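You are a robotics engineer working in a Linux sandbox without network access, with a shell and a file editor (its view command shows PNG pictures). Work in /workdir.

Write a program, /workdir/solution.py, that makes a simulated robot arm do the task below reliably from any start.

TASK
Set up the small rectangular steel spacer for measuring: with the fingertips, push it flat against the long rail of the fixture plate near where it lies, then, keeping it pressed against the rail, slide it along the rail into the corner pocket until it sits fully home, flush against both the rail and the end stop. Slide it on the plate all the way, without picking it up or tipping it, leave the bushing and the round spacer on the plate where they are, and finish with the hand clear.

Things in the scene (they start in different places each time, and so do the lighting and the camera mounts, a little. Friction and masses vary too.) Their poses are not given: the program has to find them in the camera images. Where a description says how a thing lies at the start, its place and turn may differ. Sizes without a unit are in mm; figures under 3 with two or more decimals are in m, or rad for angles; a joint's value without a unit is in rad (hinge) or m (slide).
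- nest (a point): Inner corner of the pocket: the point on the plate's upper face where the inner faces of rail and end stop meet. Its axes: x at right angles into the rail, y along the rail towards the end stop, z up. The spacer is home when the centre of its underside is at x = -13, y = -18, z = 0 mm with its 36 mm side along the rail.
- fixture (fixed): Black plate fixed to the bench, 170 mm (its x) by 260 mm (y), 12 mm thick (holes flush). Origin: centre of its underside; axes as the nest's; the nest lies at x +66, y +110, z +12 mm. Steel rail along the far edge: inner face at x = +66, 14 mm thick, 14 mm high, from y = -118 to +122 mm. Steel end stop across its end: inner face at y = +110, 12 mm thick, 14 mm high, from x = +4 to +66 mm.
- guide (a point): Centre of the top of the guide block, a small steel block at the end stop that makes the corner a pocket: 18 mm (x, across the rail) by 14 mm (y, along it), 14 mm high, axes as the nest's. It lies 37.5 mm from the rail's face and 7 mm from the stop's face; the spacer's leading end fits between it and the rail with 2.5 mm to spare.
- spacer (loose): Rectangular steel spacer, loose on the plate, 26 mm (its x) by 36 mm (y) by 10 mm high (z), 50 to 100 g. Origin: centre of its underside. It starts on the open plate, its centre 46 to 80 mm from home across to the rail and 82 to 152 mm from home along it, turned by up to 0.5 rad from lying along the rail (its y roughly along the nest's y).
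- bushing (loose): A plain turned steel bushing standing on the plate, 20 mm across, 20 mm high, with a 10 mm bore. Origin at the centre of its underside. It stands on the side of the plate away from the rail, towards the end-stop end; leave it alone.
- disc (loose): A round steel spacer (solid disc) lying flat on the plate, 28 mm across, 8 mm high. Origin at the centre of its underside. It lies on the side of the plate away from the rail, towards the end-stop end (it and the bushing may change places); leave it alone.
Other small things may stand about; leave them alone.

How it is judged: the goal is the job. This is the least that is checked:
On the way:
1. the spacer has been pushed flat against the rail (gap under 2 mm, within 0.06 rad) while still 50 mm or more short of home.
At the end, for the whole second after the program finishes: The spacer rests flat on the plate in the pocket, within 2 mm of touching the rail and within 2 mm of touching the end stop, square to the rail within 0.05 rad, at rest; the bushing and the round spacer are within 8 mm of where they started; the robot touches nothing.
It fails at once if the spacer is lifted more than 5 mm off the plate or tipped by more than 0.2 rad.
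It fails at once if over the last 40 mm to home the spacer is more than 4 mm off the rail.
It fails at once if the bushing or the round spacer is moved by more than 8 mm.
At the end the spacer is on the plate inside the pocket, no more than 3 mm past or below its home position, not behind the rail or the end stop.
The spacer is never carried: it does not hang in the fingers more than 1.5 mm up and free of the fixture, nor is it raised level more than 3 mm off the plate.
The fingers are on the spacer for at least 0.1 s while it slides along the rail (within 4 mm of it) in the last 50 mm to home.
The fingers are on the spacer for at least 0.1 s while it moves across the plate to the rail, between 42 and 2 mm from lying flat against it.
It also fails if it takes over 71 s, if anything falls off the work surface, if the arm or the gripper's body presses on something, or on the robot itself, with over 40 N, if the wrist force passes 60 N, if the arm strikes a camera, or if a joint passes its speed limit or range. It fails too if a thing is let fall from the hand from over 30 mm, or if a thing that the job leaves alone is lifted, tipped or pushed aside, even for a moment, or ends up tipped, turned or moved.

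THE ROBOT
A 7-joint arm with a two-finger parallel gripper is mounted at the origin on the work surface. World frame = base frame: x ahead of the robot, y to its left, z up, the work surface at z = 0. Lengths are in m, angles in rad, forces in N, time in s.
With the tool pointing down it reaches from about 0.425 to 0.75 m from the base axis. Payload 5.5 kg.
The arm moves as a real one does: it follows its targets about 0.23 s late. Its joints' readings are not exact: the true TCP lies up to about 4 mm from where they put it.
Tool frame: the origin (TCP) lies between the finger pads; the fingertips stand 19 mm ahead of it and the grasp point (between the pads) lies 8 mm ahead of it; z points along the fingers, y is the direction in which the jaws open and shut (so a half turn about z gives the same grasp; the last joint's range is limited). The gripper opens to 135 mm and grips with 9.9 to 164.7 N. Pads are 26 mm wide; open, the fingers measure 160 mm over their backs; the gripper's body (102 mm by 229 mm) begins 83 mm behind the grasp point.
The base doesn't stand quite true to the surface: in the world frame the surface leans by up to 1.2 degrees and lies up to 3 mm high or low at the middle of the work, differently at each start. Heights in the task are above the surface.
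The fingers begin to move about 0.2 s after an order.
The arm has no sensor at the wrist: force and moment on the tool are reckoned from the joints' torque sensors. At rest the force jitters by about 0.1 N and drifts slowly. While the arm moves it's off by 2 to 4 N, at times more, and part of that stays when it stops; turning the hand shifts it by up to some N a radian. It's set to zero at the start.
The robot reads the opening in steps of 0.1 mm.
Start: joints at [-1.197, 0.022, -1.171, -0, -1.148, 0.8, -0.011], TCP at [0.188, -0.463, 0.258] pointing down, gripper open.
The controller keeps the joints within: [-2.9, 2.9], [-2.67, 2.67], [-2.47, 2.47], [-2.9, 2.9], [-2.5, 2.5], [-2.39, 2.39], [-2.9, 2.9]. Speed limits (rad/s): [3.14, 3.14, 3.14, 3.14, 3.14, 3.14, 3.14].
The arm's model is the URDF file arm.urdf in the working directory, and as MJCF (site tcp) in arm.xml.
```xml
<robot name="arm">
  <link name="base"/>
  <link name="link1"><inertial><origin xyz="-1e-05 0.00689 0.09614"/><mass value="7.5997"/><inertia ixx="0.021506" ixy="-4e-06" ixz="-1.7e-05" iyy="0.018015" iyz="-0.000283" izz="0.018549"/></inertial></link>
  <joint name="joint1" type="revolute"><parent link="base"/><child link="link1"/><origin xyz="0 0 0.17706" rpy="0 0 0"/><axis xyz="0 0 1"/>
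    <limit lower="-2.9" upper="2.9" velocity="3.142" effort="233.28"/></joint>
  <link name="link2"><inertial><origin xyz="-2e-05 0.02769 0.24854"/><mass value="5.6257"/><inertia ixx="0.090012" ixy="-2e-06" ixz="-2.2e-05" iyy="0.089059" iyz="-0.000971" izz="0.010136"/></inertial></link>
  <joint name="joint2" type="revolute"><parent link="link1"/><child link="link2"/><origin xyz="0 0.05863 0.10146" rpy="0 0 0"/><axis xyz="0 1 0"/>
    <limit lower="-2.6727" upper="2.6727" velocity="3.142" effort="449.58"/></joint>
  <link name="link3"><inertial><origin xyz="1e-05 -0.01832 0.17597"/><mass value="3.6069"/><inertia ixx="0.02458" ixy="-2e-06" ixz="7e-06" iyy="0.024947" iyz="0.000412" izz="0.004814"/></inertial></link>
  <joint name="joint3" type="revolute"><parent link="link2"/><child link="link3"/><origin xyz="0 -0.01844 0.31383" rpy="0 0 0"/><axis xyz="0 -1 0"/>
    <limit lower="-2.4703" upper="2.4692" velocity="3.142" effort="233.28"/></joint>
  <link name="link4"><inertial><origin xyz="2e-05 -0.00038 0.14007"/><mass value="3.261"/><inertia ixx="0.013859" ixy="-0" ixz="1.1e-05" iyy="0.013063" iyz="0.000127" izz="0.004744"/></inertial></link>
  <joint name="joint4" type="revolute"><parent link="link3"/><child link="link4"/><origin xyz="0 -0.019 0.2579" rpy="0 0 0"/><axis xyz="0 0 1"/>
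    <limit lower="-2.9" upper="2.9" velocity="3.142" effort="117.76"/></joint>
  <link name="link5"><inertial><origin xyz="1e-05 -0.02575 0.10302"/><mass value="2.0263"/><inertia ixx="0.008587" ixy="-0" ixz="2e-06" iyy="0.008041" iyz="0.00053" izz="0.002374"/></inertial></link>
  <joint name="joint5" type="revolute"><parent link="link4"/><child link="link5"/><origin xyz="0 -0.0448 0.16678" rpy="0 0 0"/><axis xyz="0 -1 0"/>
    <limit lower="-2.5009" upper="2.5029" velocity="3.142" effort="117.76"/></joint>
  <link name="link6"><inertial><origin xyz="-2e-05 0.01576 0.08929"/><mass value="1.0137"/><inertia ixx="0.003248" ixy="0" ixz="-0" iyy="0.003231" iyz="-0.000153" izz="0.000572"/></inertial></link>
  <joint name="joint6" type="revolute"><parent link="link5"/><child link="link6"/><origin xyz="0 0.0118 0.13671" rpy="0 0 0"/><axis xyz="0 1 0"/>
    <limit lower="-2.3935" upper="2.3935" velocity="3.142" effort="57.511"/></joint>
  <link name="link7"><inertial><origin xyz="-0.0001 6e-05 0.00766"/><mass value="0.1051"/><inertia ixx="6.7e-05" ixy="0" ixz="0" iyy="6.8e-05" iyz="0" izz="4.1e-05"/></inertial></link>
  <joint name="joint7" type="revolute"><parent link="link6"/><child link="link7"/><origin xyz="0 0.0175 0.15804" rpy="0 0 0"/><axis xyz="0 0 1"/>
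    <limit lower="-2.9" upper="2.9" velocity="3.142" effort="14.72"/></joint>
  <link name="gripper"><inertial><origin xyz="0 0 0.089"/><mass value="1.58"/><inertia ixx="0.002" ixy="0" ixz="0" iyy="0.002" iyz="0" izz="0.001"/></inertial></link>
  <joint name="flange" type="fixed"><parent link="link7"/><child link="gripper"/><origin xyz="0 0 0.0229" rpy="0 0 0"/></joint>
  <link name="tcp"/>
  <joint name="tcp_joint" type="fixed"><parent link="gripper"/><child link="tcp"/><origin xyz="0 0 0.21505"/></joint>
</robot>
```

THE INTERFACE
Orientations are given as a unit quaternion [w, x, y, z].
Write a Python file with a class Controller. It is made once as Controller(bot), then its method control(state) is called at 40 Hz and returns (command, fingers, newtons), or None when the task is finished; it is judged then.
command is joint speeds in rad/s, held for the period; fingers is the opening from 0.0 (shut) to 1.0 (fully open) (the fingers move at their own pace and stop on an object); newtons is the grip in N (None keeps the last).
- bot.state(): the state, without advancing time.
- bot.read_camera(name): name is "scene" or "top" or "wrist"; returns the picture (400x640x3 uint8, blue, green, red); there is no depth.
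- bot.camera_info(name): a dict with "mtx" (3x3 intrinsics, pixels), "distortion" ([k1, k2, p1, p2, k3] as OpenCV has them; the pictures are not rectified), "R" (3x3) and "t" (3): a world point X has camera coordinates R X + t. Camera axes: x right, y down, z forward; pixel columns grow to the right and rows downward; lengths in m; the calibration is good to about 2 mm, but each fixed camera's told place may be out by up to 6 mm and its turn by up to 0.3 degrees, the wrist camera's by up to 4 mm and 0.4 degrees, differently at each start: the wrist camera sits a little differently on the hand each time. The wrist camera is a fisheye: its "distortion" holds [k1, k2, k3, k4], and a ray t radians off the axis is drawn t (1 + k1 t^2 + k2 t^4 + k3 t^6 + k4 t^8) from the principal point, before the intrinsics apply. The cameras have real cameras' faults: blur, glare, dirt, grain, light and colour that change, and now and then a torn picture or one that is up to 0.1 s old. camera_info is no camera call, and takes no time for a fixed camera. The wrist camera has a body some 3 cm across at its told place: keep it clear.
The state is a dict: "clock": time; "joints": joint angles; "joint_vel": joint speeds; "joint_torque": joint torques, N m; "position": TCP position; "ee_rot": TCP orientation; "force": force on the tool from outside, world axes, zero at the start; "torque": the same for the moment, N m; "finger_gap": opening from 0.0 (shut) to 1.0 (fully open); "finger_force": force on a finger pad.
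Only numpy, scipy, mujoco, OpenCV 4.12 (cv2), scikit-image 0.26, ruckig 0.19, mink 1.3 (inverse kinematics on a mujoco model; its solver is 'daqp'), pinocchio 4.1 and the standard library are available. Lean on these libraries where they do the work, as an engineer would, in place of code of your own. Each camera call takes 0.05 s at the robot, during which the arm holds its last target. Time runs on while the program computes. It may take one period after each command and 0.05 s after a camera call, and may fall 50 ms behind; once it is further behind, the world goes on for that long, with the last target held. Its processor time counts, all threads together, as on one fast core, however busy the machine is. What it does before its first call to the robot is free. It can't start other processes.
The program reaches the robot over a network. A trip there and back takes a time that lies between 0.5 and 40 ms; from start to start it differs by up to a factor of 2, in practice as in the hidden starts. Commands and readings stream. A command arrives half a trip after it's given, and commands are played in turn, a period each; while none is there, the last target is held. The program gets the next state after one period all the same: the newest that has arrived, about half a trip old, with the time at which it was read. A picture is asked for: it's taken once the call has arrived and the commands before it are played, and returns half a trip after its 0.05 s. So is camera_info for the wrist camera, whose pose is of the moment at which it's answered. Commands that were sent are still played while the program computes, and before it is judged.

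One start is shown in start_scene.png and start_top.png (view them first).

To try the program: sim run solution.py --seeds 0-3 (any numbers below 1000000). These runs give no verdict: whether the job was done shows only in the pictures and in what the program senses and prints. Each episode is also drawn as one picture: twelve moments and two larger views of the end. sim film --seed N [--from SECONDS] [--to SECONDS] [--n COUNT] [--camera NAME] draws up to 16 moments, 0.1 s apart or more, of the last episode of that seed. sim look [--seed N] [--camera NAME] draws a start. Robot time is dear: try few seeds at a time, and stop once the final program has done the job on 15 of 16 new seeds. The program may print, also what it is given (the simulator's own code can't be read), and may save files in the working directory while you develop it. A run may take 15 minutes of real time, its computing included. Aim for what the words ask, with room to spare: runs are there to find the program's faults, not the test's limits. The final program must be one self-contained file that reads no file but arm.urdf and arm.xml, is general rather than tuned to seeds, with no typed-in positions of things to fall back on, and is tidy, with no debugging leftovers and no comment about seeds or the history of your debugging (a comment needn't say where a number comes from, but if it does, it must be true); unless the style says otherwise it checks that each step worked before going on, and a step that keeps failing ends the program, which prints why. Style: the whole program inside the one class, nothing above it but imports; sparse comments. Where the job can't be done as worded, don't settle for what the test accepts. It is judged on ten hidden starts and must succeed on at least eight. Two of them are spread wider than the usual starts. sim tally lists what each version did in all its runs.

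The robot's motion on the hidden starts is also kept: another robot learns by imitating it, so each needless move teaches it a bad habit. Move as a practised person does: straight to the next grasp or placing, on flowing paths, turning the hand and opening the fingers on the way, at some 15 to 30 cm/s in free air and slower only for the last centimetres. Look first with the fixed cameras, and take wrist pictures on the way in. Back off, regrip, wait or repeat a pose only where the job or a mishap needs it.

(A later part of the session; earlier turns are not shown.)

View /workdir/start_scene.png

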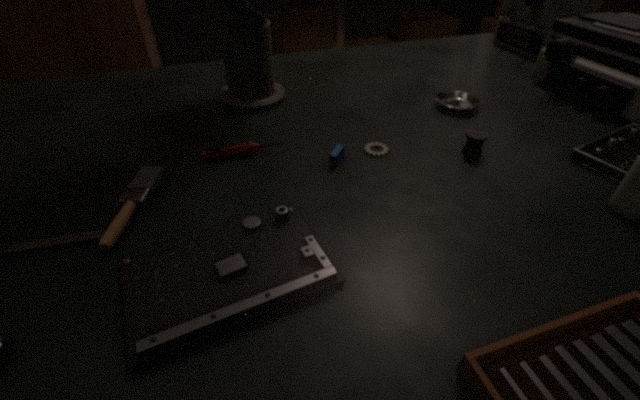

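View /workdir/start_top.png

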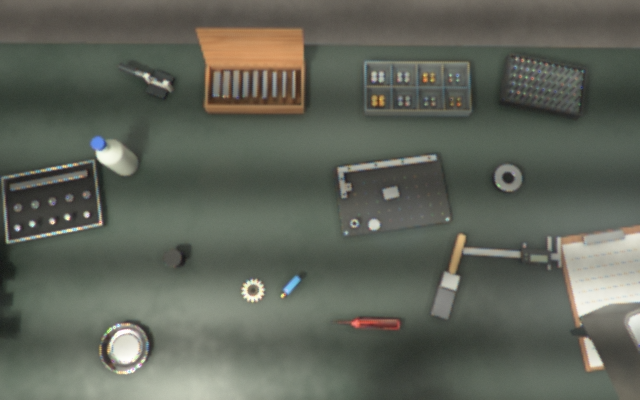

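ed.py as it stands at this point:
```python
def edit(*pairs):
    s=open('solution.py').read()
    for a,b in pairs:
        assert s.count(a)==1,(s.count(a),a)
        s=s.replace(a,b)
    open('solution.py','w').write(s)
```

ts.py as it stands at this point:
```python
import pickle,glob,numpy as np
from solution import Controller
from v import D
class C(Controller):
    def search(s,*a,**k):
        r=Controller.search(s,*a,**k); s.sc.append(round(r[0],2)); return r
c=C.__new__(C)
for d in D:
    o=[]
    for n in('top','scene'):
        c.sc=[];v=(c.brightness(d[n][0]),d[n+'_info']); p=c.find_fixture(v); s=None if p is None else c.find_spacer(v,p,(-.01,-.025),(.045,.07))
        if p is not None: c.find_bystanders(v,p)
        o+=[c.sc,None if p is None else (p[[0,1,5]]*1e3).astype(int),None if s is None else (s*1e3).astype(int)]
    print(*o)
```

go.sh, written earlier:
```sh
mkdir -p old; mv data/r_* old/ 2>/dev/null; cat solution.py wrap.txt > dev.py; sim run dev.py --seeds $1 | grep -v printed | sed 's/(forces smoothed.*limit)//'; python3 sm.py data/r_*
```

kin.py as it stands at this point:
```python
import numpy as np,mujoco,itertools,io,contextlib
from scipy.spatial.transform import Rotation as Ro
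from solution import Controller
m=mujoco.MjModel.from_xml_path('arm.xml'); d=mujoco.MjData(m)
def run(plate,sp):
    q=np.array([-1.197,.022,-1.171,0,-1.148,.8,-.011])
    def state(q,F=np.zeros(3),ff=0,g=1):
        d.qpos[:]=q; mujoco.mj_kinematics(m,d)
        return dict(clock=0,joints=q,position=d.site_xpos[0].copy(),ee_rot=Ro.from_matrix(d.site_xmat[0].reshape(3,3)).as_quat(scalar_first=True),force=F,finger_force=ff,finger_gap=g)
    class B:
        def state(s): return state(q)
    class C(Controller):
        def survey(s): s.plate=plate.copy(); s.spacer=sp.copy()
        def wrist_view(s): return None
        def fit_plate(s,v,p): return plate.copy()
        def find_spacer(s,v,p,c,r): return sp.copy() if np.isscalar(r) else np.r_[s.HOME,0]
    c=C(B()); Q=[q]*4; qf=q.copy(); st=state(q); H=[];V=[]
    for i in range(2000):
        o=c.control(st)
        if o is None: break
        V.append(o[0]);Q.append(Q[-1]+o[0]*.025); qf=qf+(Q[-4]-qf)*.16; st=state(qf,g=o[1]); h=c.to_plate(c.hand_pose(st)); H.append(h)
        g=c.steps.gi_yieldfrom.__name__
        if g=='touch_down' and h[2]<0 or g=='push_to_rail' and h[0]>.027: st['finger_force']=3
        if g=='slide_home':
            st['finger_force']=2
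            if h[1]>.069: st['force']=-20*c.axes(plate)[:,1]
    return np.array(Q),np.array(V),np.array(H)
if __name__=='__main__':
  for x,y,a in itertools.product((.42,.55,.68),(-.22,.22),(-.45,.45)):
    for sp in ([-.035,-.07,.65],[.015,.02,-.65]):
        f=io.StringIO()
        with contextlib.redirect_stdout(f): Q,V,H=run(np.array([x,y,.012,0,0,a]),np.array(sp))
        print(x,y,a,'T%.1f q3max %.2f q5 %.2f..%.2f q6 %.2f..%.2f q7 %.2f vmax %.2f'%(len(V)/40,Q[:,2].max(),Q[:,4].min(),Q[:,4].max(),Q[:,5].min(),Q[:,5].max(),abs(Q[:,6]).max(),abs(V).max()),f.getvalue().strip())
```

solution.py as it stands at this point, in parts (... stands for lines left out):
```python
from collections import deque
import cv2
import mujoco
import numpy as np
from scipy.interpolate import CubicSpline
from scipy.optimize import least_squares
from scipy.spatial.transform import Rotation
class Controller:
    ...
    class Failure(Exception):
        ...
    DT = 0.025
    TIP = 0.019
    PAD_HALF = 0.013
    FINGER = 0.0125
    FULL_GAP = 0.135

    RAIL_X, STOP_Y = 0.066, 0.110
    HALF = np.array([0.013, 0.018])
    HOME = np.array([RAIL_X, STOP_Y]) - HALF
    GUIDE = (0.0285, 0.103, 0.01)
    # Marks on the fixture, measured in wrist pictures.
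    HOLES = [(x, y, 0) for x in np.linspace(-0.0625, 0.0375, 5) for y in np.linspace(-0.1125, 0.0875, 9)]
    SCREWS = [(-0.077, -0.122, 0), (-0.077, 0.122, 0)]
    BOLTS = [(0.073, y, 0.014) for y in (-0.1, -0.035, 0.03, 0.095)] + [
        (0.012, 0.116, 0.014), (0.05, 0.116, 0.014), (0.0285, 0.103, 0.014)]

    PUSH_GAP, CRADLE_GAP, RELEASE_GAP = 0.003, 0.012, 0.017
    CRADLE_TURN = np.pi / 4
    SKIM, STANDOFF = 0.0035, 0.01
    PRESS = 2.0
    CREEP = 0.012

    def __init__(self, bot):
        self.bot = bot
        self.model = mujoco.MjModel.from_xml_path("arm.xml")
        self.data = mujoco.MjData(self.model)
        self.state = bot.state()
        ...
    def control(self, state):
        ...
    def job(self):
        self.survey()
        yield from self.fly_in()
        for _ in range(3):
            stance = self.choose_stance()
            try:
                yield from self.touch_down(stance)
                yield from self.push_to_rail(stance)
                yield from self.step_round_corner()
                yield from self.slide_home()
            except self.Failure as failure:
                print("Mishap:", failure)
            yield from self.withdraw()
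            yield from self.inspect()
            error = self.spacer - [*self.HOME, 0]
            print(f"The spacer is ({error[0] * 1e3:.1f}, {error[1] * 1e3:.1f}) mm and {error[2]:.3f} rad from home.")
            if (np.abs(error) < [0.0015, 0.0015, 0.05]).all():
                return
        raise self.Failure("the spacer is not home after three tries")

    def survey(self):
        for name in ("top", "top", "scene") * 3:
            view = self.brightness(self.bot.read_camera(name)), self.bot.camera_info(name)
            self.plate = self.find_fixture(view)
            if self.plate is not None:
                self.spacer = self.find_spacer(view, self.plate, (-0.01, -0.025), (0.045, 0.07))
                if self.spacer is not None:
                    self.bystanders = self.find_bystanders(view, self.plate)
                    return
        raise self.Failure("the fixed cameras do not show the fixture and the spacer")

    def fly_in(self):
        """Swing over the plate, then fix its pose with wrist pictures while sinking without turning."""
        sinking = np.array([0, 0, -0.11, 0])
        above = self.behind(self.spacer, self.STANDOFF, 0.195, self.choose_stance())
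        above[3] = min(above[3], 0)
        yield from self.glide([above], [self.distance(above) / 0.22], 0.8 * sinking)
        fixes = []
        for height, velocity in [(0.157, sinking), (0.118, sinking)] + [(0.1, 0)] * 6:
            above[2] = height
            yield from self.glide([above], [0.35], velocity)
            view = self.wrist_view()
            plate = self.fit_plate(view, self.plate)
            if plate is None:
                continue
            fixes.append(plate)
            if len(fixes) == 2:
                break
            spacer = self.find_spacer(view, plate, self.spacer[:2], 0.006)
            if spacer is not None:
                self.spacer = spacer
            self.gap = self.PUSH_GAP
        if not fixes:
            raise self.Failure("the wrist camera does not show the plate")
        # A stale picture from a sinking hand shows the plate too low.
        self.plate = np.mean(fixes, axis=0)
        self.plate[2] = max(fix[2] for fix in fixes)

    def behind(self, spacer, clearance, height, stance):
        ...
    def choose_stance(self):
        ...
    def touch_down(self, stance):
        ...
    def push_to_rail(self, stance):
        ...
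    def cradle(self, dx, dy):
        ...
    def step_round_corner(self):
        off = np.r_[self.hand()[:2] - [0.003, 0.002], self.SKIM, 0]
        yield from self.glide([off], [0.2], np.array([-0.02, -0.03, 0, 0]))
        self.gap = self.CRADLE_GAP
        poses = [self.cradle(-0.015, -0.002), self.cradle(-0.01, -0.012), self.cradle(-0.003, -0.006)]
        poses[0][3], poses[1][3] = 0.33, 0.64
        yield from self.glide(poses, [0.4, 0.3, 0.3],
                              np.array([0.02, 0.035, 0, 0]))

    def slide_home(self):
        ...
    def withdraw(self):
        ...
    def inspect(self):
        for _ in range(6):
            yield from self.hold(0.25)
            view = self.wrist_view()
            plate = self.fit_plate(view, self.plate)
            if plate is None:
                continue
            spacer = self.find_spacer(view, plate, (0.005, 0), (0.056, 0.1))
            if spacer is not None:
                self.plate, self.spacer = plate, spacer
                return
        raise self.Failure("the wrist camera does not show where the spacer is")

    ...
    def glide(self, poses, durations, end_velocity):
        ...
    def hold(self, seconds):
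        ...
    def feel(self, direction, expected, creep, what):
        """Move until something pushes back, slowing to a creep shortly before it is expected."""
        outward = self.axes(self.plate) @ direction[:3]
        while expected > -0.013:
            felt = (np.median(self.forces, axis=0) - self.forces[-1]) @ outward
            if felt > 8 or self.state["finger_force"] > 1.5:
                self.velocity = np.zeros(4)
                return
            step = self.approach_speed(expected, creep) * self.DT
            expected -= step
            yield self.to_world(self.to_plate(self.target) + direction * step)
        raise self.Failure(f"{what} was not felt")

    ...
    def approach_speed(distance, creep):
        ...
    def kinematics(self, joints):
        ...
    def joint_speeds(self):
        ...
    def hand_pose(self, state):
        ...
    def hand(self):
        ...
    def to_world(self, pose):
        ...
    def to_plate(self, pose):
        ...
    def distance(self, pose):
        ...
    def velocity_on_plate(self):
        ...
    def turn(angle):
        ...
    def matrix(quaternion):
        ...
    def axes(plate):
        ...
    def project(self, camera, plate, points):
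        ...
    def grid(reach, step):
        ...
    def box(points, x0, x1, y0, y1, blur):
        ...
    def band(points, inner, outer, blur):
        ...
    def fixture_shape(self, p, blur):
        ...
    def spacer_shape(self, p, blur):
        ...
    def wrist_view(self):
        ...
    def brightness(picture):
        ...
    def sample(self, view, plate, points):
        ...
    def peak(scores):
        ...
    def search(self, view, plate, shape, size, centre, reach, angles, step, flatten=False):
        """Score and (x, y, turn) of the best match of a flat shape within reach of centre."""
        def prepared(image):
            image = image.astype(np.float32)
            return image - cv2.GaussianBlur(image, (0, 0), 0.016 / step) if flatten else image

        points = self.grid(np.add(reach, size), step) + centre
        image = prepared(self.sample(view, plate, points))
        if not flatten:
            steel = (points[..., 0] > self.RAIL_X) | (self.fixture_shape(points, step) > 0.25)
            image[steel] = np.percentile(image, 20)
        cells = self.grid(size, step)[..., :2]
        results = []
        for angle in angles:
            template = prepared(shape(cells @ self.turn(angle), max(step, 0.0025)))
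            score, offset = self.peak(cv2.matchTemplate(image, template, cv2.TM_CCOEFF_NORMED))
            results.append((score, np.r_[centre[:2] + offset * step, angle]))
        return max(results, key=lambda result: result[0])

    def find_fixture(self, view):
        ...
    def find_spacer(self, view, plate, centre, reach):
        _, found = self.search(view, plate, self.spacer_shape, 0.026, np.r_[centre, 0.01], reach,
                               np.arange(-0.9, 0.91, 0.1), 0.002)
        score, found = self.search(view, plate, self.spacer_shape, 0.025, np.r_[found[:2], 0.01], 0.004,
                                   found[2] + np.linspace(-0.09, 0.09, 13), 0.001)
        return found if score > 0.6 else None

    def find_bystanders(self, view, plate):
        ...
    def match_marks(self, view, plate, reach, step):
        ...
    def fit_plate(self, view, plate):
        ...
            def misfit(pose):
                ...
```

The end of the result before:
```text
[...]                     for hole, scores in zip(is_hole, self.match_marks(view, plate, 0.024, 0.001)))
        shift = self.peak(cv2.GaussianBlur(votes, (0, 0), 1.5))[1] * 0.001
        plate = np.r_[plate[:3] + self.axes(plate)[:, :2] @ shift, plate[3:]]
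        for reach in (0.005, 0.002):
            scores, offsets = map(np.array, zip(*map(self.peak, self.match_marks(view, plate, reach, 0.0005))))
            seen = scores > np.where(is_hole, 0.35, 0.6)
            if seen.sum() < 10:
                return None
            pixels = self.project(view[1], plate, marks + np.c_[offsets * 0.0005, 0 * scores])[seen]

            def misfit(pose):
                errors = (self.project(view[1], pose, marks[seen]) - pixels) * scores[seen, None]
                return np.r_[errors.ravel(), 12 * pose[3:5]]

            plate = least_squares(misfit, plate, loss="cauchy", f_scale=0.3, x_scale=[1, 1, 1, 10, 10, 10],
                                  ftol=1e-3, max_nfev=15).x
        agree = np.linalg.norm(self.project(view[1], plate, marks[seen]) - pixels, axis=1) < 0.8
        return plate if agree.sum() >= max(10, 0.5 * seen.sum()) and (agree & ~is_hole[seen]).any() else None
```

```bash
cd /workdir; python3 - <<'E'
from ed import edit
edit(("            fixes.append(plate)\n","            fixes = [fix for fix in fixes if np.linalg.norm(fix[:2] - plate[:2]) < 0.007] + [plate]\n"),
("(0.005, 0), (0.056, 0.1)","(0.011, 0), (0.048, 0.1)"),
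("(-0.01, -0.025), (0.045, 0.07)","(-0.006, -0.027), (0.038, 0.068)"),
("[0.4, 0.3, 0.3],\n                              np","[0.4, 0.3, 0.3], np"),
("        outward = self.axes","        world_direction = self.axes"),
("@ outward","@ world_direction"),
("        if not flatten:\n","        if not flatten:\n            # The fixture's steel is as bright as the loose parts, so it is painted out.\n"),
("    GUIDE = (0.0285, 0.103, 0.01)\n","    GUIDE = (0.0285, 0.103, 0.01)  # x, y, radius\n"),
("    PRESS = 2.0\n","    PRESS = 2.0  # N on the pad sensor\n"),
)
E
python3 kin.py | grep -vc "rad from home"; sim run solution.py --seeds 100-107 | sed 's/(forces smoothed.*limit)//' | grep -v printed
```

```text
0
seed 100: ran (14.92 s, 0.13 s of it while the program computed)
  peaks : {'wrist_N': 12.57, 'joint_speed': 0.37}
    The spacer is (-0.5, -0.1) mm and -0.015 rad from home.
seed 101: ran (14.87 s, 0.13 s of it while the program computed)
  peaks : {'wrist_N': 11.64, 'joint_speed': 0.38}
    The spacer is (0.1, -0.6) mm and -0.015 rad from home.
seed 102: ran (15.07 s, 0.13 s of it while the program computed)
  peaks : {'wrist_N': 9.94, 'joint_speed': 0.38}
    The spacer is (-0.3, -0.7) mm and 0.015 rad from home.
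seed 103: ran (15.62 s, 0.13 s of it while the program computed)
  peaks : {'wrist_N': 10.9, 'joint_speed': 0.38}
    The spacer is (0.1, -0.1) mm and -0.015 rad from home.
seed 104: ran (15.22 s, 0.13 s of it while the program computed)
  peaks : {'wrist_N': 10.06, 'joint_speed': 0.37}
    The spacer is (0.2, -0.4) mm and -0.015 rad from home.
seed 105: ran (16.9 s, 0.13 s of it while the program computed)
  peaks : {'wrist_N': 9.58, 'joint_speed': 0.37}
    Giving up: the wrist camera does not show where the spacer is
seed 106: ran (15.82 s, 0.13 s of it while the program computed)
  peaks : {'wrist_N': 10.1, 'joint_speed': 0.37}
    The spacer is (0.0, 0.1) mm and -0.015 rad from home.
seed 107: ran (15.22 s, 0.13 s of it while the program computed)
  peaks : {'wrist_N': 11.38, 'joint_speed': 0.38}
    The spacer is (-0.1, -0.2) mm and -0.015 rad from home.
seed 100 drawn, picture: /workdir/pics/film_52_100.png
seed 101 drawn, picture: /workdir/pics/film_52_101.png
seed 102 drawn, picture: /workdir/pics/film_52_102.png
seed 103 drawn, picture: /workdir/pics/film_52_103.png
seed 104 drawn, picture: /workdir/pics/film_52_104.png
seed 105 drawn, picture: /workdir/pics/film_52_105.png
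seed 106 drawn, picture: /workdir/pics/film_52_106.png
seed 107 drawn, picture: /workdir/pics/film_52_107.png
8 run
Traceback (most recent call last):
  File "/workdir/kin.py", line 32, in <module>
    with contextlib.redirect_stdout(f): Q,V,H=run(np.array([x,y,.012,0,0,a]),np.array(sp))
                                              ~~~^^^^^^^^^^^^^^^^^^^^^^^^^^^^^^^^^^^^^^^^^
  File "/workdir/kin.py", line 17, in run
    c=C(B()); Q=[q]*4; qf=q.copy(); st=state(q); H=[];V=[]
  File "/workdir/solution.py", line 53, in __init__
    camera, tool = bot.camera_info("wrist"), self.matrix(self.state["ee_rot"])
                   ^^^^^^^^^^^^^^^
AttributeError: 'B' object has no attribute 'camera_info'
```

View /workdir/pics/film_52_105.png

```bash
cd /workdir; sed -i 's/        def state(s): return state(q)/&\n        def camera_info(s,n): return dict(R=np.eye(3),t=np.zeros(3))/' kin.py; sh go.sh 105-105
```

View /workdir/e.png

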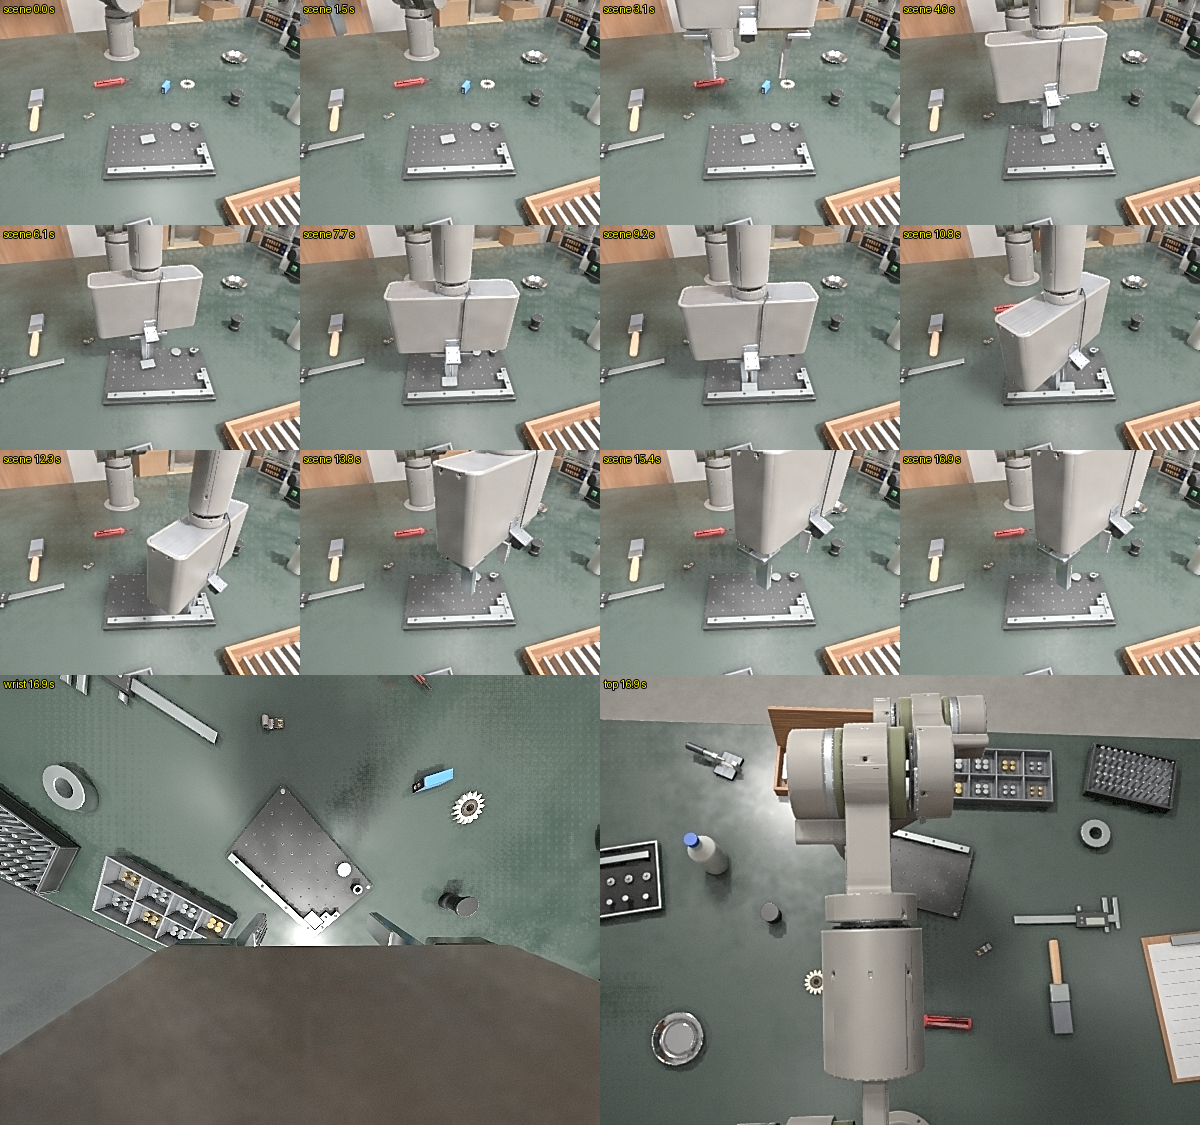

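```text
seed 105: ran (16.96 s, 0.19 s of it while the program computed)
  peaks : {'wrist_N': 9.58, 'joint_speed': 0.37}
    top [ 614.2    3.    12.     0.     0.  -230. ]
      spacer [-20.8 -24.3 200. ]
    fit 3.10 [ 601.8    0.7   12.6    1.5    3.6 -214. ]
      spacer [-20.9 -23.8 170. ]
    fit 3.57 [ 6.022e+02  4.000e-01  1.330e+01  8.900e+00  7.900e+00 -2.126e+02]
    5.99 push_to_rail [6.02e+02 6.00e-01 1.42e+01] [-55.8 -29.8   0.  169.9]
    8.72 step_round_corner [6.039e+02 2.000e-01 1.420e+01] [ 27.  -22.    4.1   0. ]
    12.54 withdraw [6.039e+02 2.000e-01 1.420e+01] [ 38.3  65.3   3.7 784. ]
    fit 14.04 [ 599.5   -2.1   14.3   -1.8   13.3 -214.5]
      spacer None
    fit 14.34 [ 5.995e+02 -2.000e+00  1.410e+01 -1.000e-01  1.030e+01 -2.142e+02]
      spacer None
    fit 14.64 [ 5.995e+02 -2.000e+00  1.410e+01 -3.000e-01  1.130e+01 -2.142e+02]
      spacer None
    fit 14.94 [ 599.5   -2.    14.2    1.     8.9 -214. ]
      spacer None
    fit 15.24 [ 599.5   -2.    14.3    0.6    8.8 -214. ]
      spacer None
    fit 15.55 [ 599.5   -2.    14.3    0.8    8.8 -214. ]
      spacer None
    Giving up: the wrist camera does not show where the spacer is
seed 105 drawn, picture: /workdir/pics/film_53_105.png
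1 run
r_614_3                T15.6 dz  1.0 dx 1.9 z 3.3..4.2 | rail y -22 | ffturn 0.0 | press from y -28 (ymin -56) ff 2.4..2.5 x 36.7..37.0 | stop y 65.2 ffmax 4.1 | withdraw xmax 38.3 | q3 -0.89 q6 0.37
```

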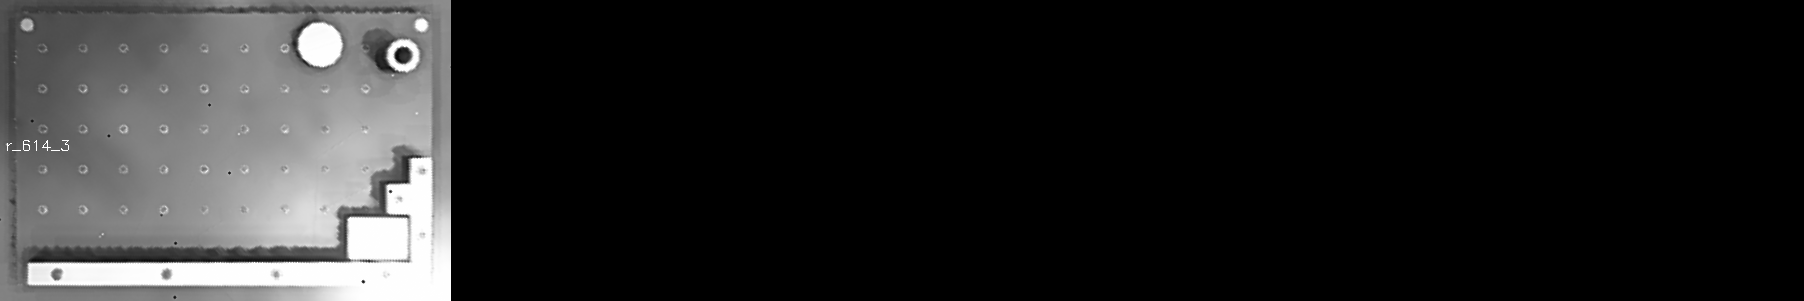

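```bash
cd /workdir; cp data/r_* keep/; python3 - <<'E'
from ed import edit
edit(("""            # The fixture's steel is as bright as the loose parts, so it is painted out.
            steel = (points[..., 0] > self.RAIL_X) | (self.fixture_shape(points, step) > 0.25)
            image[steel] = np.percentile(image, 20)
""","""            # The fixture's steel and the bench behind it can be as bright as the loose parts.
            x, y = points[..., 0], points[..., 1]
            beyond = (x > self.RAIL_X) | (x > 0) & (y > self.STOP_Y)
            image[beyond | (self.fixture_shape(points, step) > 0.25)] = np.percentile(image, 20)
"""))
E
cat > tb2.py <<'E'
import pickle,glob,numpy as np,sys
from solution import Controller
class C(Controller):
    def search(s,*a,**k):
        r=Controller.search(s,*a,**k); s.sc.append(round(r[0],2)); return r
c=C.__new__(C)
for fn in sys.argv[1:]:
    L,V,T=pickle.load(open(fn,'rb')); V=[v for v in V if v[2] is not None]; c.sc=[]
    r=c.find_spacer(V[-1][0],V[-1][2],(.011,0),(.048,.1)); c.find_spacer(V[-1][0],V[-1][2],(0,-.04),(.036,.06))
    print(fn,c.sc,None if r is None else ((r-[*c.HOME,0])*1e3).round(1))
E
python3 tb2.py keep/r_*; python3 kin.py | grep -c "0.000 rad from home"
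```

```text
keep/r_449_-55.pkl [0.77, 0.79, 0.38, 0.44] [  0.4  -0.4 -15. ]
keep/r_462_-157.pkl [0.82, 0.88, 0.27, 0.27] [ -0.4  -0.3 -15. ]
keep/r_469_-15.pkl [0.82, 0.82, 0.41, 0.45] [ 0.3 -0.  -0. ]
keep/r_486_137.pkl [0.8, 0.79, 0.43, 0.51] [ 0.3 -0.3 -0. ]
keep/r_506_68.pkl [0.7, 0.79, 0.3, 0.29] [ -0.1   0.1 -15. ]
keep/r_507_172.pkl [0.91, 0.89, 0.38, 0.54] [ -0.   -0.2 -15. ]
keep/r_562_-127.pkl [0.81, 0.81, 0.42, 0.5] [  0.4  -0.3 -15. ]
keep/r_567_-105.pkl [0.95, 0.93, 0.35, 0.38] [ -0.2  -0.2 -15. ]
keep/r_577_27.pkl [0.86, 0.86, 0.33, 0.33] [ 0.3 -0.5 -0. ]
keep/r_591_-43.pkl [0.89, 0.92, 0.4, 0.46] [ -0.2  -0.4 -30. ]
keep/r_600_113.pkl [0.93, 0.86, 0.34, 0.44] [-0.5  0.1 15. ]
keep/r_605_-14.pkl [0.89, 0.75, 0.42, 0.41] [ 0.   0.4 15. ]
keep/r_614_3.pkl [0.86, 0.59, 0.39, 0.4] None
keep/r_636_-113.pkl [0.91, 0.84, 0.25, 0.29] [  0.3   0.  -15. ]
keep/r_636_-77.pkl [0.95, 0.91, 0.39, 0.38] [  0.4  -0.2 -15. ]
keep/r_641_-32.pkl [0.87, 0.82, 0.54, 0.54] [ -0.    0.1 -15. ]
keep/r_649_-102.pkl [0.91, 0.9, 0.49, 0.53] [ 0.  -0.3 15. ]
24
```

```bash
cd /workdir; python3 - <<'E'
from ed import edit
edit(("""            beyond = (x > self.RAIL_X) | (x > 0) & (y > self.STOP_Y)
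            image[beyond | (self.fixture_shape(points, step) > 0.25)] = np.percentile(image, 20)
""","""            ignored = (x > self.RAIL_X) | (x > 0) & (y > self.STOP_Y) | (self.fixture_shape(points, step) > 0.25)
            image[ignored] = np.percentile(image[~ignored], 25)
"""))
E
python3 tb2.py keep/r_*; python3 ts.py | cut -c1-70; python3 - <<'E'
import pickle,glob,numpy as np
from solution import Controller
c=Controller.__new__(Controller)
for fn in sorted(glob.glob('keep/r_*')):
    L,V,T=pickle.load(open(fn,'rb')); r=c.find_spacer(V[0][0],V[0][2],(.011,0),(.048,.1)); print((r*1e3).round(),end=' ')
E
```

```text
keep/r_449_-55.pkl [0.77, 0.84, 0.38, 0.44] [  0.3  -0.4 -15. ]
keep/r_462_-157.pkl [0.79, 0.9, 0.27, 0.27] [ -0.4  -0.3 -15. ]
keep/r_469_-15.pkl [0.82, 0.87, 0.41, 0.45] [ 0.2 -0.1 -0. ]
keep/r_486_137.pkl [0.8, 0.85, 0.43, 0.51] [ 0.2 -0.3 -0. ]
keep/r_506_68.pkl [0.68, 0.82, 0.3, 0.29] [ -0.2   0.1 -15. ]
keep/r_507_172.pkl [0.9, 0.91, 0.38, 0.54] [ -0.1  -0.2 -15. ]
keep/r_562_-127.pkl [0.81, 0.85, 0.42, 0.5] [  0.4  -0.3 -15. ]
keep/r_567_-105.pkl [0.95, 0.94, 0.35, 0.38] [ -0.2  -0.2 -15. ]
keep/r_577_27.pkl [0.86, 0.87, 0.33, 0.33] [ 0.3 -0.5 -0. ]
keep/r_591_-43.pkl [0.87, 0.93, 0.4, 0.46] [ -0.3  -0.4 -30. ]
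keep/r_600_113.pkl [0.93, 0.9, 0.34, 0.44] [-0.5  0.  15. ]
keep/r_605_-14.pkl [0.89, 0.86, 0.42, 0.41] [-0.   0.1 15. ]
keep/r_614_3.pkl [0.86, 0.81, 0.39, 0.4] [  0.5   0.  -15. ]
keep/r_636_-113.pkl [0.9, 0.89, 0.25, 0.29] [  0.2  -0.1 -15. ]
keep/r_636_-77.pkl [0.95, 0.95, 0.39, 0.38] [  0.3  -0.2 -15. ]
keep/r_641_-32.pkl [0.86, 0.9, 0.54, 0.54] [ -0.2  -0.1 -15. ]
keep/r_649_-102.pkl [0.91, 0.93, 0.49, 0.53] [-0.1 -0.3 15. ]
[0.66, 0.66, 0.96, 0.96, 0.94, 0.84] [ 534  -24 -289] [  0   5 214] [0
[0.72, 0.73, 0.97, 0.97, 0.97, 0.87] [527 -70 -29] [  -6    0 -130] [0
[0.63, 0.62, 0.94, 0.95, 0.95, 0.82] [459  30 200] [-10 -11  14] [0.57
[0.7, 0.73, 0.96, 0.97, 0.96, 0.9] [ 549  -77 -259] [  -6  -34 -330] [
[0.6, 0.62, 0.95, 0.95, 0.95, 0.85] [589  21  50] [ -24  -29 -345] [0.
[0.61, 0.62, 0.97, 0.97, 0.96, 0.85] [615 146 120] [  1 -31 -15] [0.54
[0.66, 0.66, 0.95, 0.96, 0.96, 0.86] [509  50 200] [  6  -1 229] [0.65
[0.58, 0.59, 0.92, 0.92, 0.96, 0.79] [ 573  163 -169] [-16   0 314] [0
[0.69, 0.69, 0.97, 0.97, 0.92, 0.9] [527  95 170] [   2  -33 -115] [0.
[0.61, 0.63, 0.95, 0.95, 0.9, 0.86] [613 -18 170] [ -2   5 414] [0.6, 
[0.55, 0.56, 0.93, 0.94, 0.97, 0.88] [485  20 -79] [ -11    4 -185] [0
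[0.69, 0.72, 0.96, 0.98, 0.97, 0.88] [ 576  -74 -219] [ -9 -50 329] [0
[ -15.  -31. -170.] [   0.  -21. -330.] [  3. -26. 400.] [  -5.   -0. -300.] [  6. -22. 170.] [-25. -36. 445.] [-27. -47. 285.] [  -4.  -57. -330.] [  -1.    0. -385.] [ -7. -21. 145.] [ -4.   8. 170.] [ -0. -25. 400.] [-21. -24. 185.] [  5.   1. 145.] [-17.  -4. 230.] [ -16.  -28. -430.] [-20.   5. 230.]
```

```bash
cd /workdir; sed -i 's/return found if score > 0.6 else/return found if score > 0.65 else/' solution.py; for r in 200-207 208-215; do sim run solution.py --seeds $r | sed 's/(forces smoothed.*limit)//' | grep -v printed; done > final.txt; grep -v drawn final.txt; python3 - <<'E'
import re,cv2,numpy as np
fs=re.findall(r'picture: (\S+)',open('final.txt').read()); ims=[]
for f in fs:
    im=cv2.imread(f); o=cv2.resize(im[770:960,190:420],None,fx=2,fy=2,interpolation=cv2.INTER_CUBIC); cv2.putText(o,f[-7:-4],(5,20),0,.7,(0,255,255),2); ims.append(o)
cv2.imwrite('e.png',np.vstack([np.hstack(ims[i:i+4]) for i in range(0,16,4)]))
E
```

View /workdir/e.png

```text
seed 200: ran (15.09 s, 0.13 s of it while the program computed)
  peaks : {'wrist_N': 10.51, 'joint_speed': 0.37}
    The spacer is (-0.4, -0.2) mm and -0.000 rad from home.
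seed 201: ran (15.44 s, 0.13 s of it while the program computed)
  peaks : {'wrist_N': 10.61, 'joint_speed': 0.37}
    The spacer is (0.0, -0.3) mm and -0.015 rad from home.
seed 202: ran (14.22 s, 0.14 s of it while the program computed)
  peaks : {'wrist_N': 12.05, 'joint_speed': 0.37}
    The spacer is (-0.0, -0.4) mm and -0.015 rad from home.
seed 203: ran (14.8 s, 0.14 s of it while the program computed)
  peaks : {'wrist_N': 13.45, 'joint_speed': 0.38}
    The spacer is (-0.2, -0.3) mm and -0.030 rad from home.
seed 204: ran (14.64 s, 0.13 s of it while the program computed)
  peaks : {'wrist_N': 10.29, 'joint_speed': 0.38}
    The spacer is (0.2, -0.2) mm and -0.000 rad from home.
seed 205: ran (15.31 s, 0.12 s of it while the program computed)
  peaks : {'wrist_N': 9.01, 'joint_speed': 0.37}
    The spacer is (-0.2, -0.2) mm and -0.000 rad from home.
seed 206: ran (15.25 s, 0.12 s of it while the program computed)
  peaks : {'wrist_N': 10.53, 'joint_speed': 0.37}
    The spacer is (-0.1, -0.3) mm and -0.015 rad from home.
seed 207: ran (15.99 s, 0.13 s of it while the program computed)
  peaks : {'wrist_N': 11.4, 'joint_speed': 0.38}
    The spacer is (-0.2, -0.5) mm and 0.015 rad from home.
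8 run
seed 208: ran (15.64 s, 0.13 s of it while the program computed)
  peaks : {'wrist_N': 11.67, 'joint_speed': 0.38}
    The spacer is (0.1, -0.5) mm and -0.015 rad from home.
seed 209: ran (16.12 s, 0.13 s of it while the program computed)
  peaks : {'wrist_N': 10.87, 'joint_speed': 0.37}
    The spacer is (-0.1, -0.3) mm and -0.015 rad from home.
seed 210: ran (14.77 s, 0.13 s of it while the program computed)
  peaks : {'wrist_N': 10.27, 'joint_speed': 0.37}
    The spacer is (0.0, -0.5) mm and -0.015 rad from home.
seed 211: ran (15.05 s, 0.14 s of it while the program computed)
  peaks : {'wrist_N': 9.8, 'joint_speed': 0.37}
    The spacer is (-0.3, -0.2) mm and -0.015 rad from home.
seed 212: ran (15.83 s, 0.12 s of it while the program computed)
  peaks : {'wrist_N': 8.36, 'joint_speed': 0.37}
    The spacer is (-0.2, -0.1) mm and -0.015 rad from home.
seed 213: ran (15.44 s, 0.13 s of it while the program computed)
  peaks : {'wrist_N': 10.27, 'joint_speed': 0.37}
    The spacer is (0.2, -0.2) mm and 0.015 rad from home.
seed 214: ran (15.77 s, 0.13 s of it while the program computed)
  peaks : {'wrist_N': 9.88, 'joint_speed': 0.37}
    The spacer is (0.3, -0.9) mm and -0.015 rad from home.
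seed 215: ran (14.66 s, 0.12 s of it while the program computed)
  peaks : {'wrist_N': 12.48, 'joint_speed': 0.37}
    The spacer is (-0.2, 0.1) mm and 0.015 rad from home.
8 run
```

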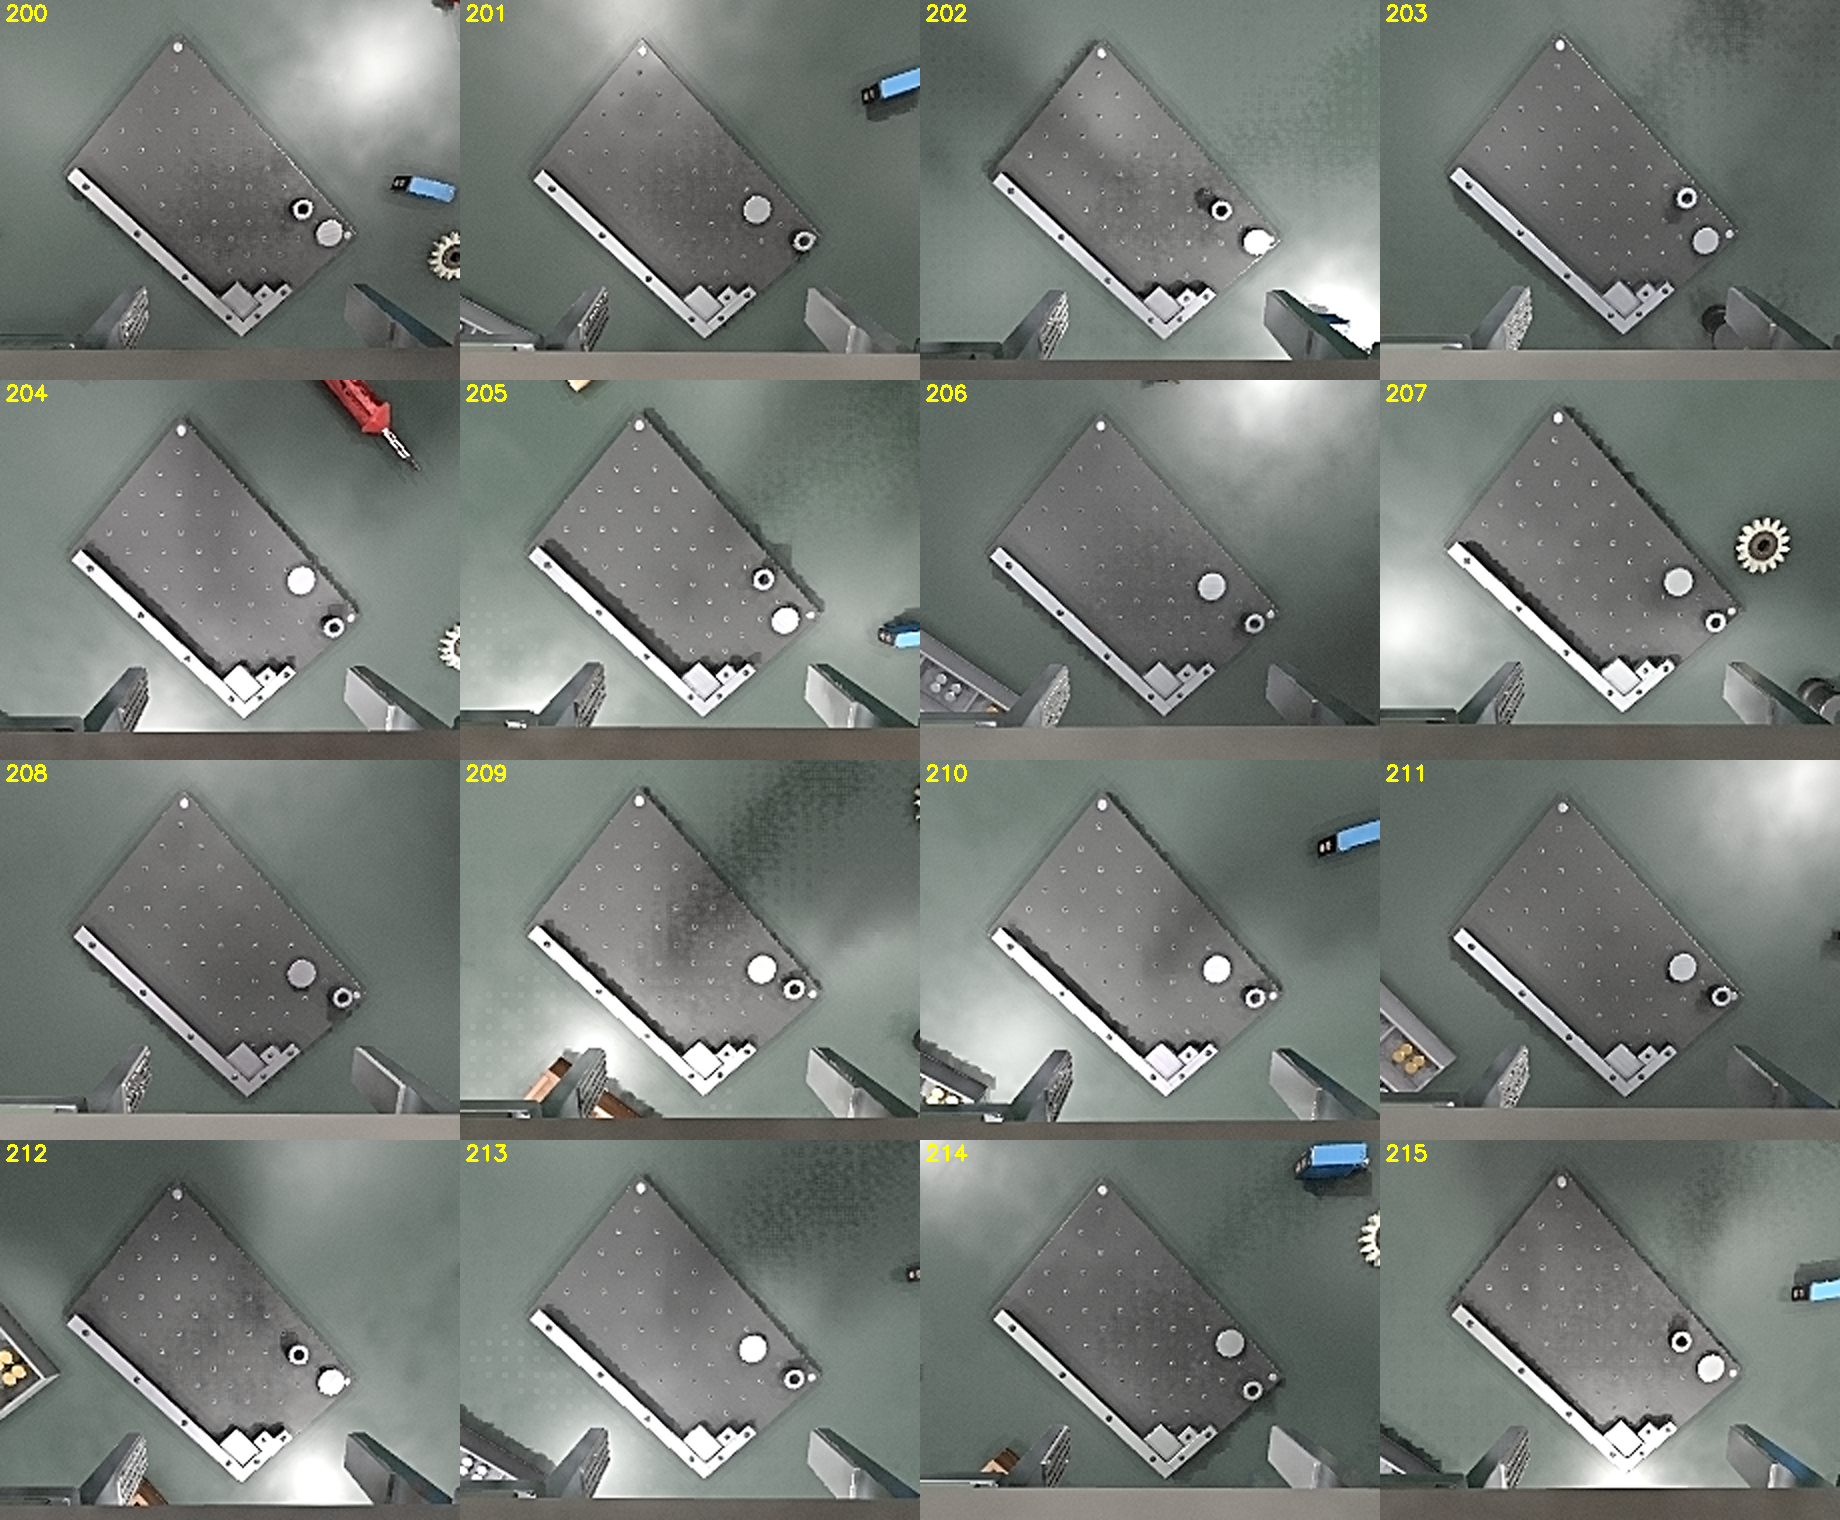

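```bash
cd /workdir; f=$(sim film --seed 214 --from 6.5 --to 13.5 --n 12 --camera scene | sed 's/picture: //'); cp $f e.png; sim tally | tail -40
```

View /workdir/e.png

```text
version 1, probe.py: 12 runs, on seeds 0-11; peak wrist force 0 N, highest fall 0 mm, largest shift of a thing to be left alone 0 mm
version 2, exp1.py: 1 runs, on seeds 1; peak wrist force 61 N, highest fall 0 mm, largest shift of a thing to be left alone 0 mm
version 3, exp1.py: 1 runs, on seeds 1; peak wrist force 61 N, highest fall 0 mm, largest shift of a thing to be left alone 0 mm
version 4, exp2.py: 1 runs, on seeds 2; peak wrist force 3 N, highest fall 0 mm, largest shift of a thing to be left alone 0 mm
version 5, exp3.py: 10 runs, on seeds 20-29; peak wrist force 1 N, highest fall 0 mm, largest shift of a thing to be left alone 0 mm
version 6, dev.py: 1 runs, on seeds 1; peak wrist force 14 N, highest fall 0 mm, largest shift of a thing to be left alone 0 mm
version 7, dev.py: 8 runs, on seeds 22-29; peak wrist force 27 N, highest fall 0 mm, largest shift of a thing to be left alone 0 mm
version 8, dev.py: 8 runs, on seeds 30-37; peak wrist force 13 N, highest fall 0 mm, largest shift of a thing to be left alone 0 mm
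version 9, fault.py: 2 runs, on seeds 28,37; peak wrist force 18 N, highest fall 0 mm, largest shift of a thing to be left alone 0 mm
version 10, solution.py: 8 runs, on seeds 100-107; peak wrist force 13 N, highest fall 0 mm, largest shift of a thing to be left alone 0 mm
version 11, dev.py: 1 runs, on seeds 105; peak wrist force 10 N, highest fall 0 mm, largest shift of a thing to be left alone 0 mm
version 12, solution.py as it stands: 16 runs, on seeds 200-215; peak wrist force 13 N, highest fall 0 mm, largest shift of a thing to be left alone 0 mm
```

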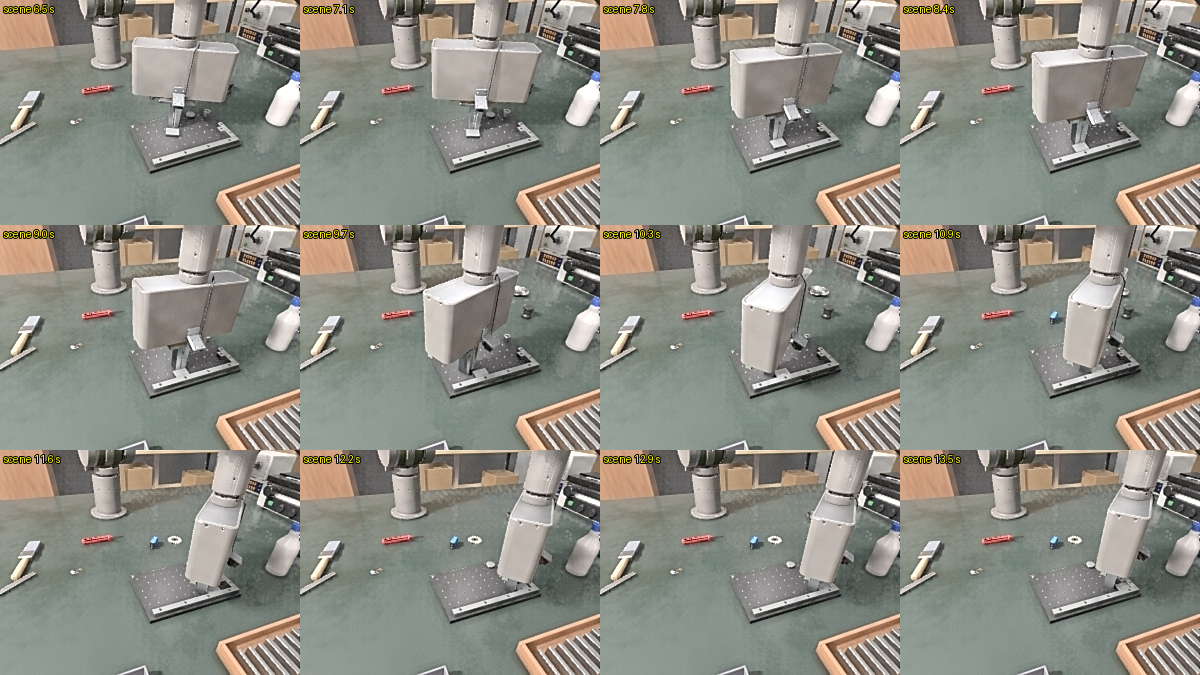

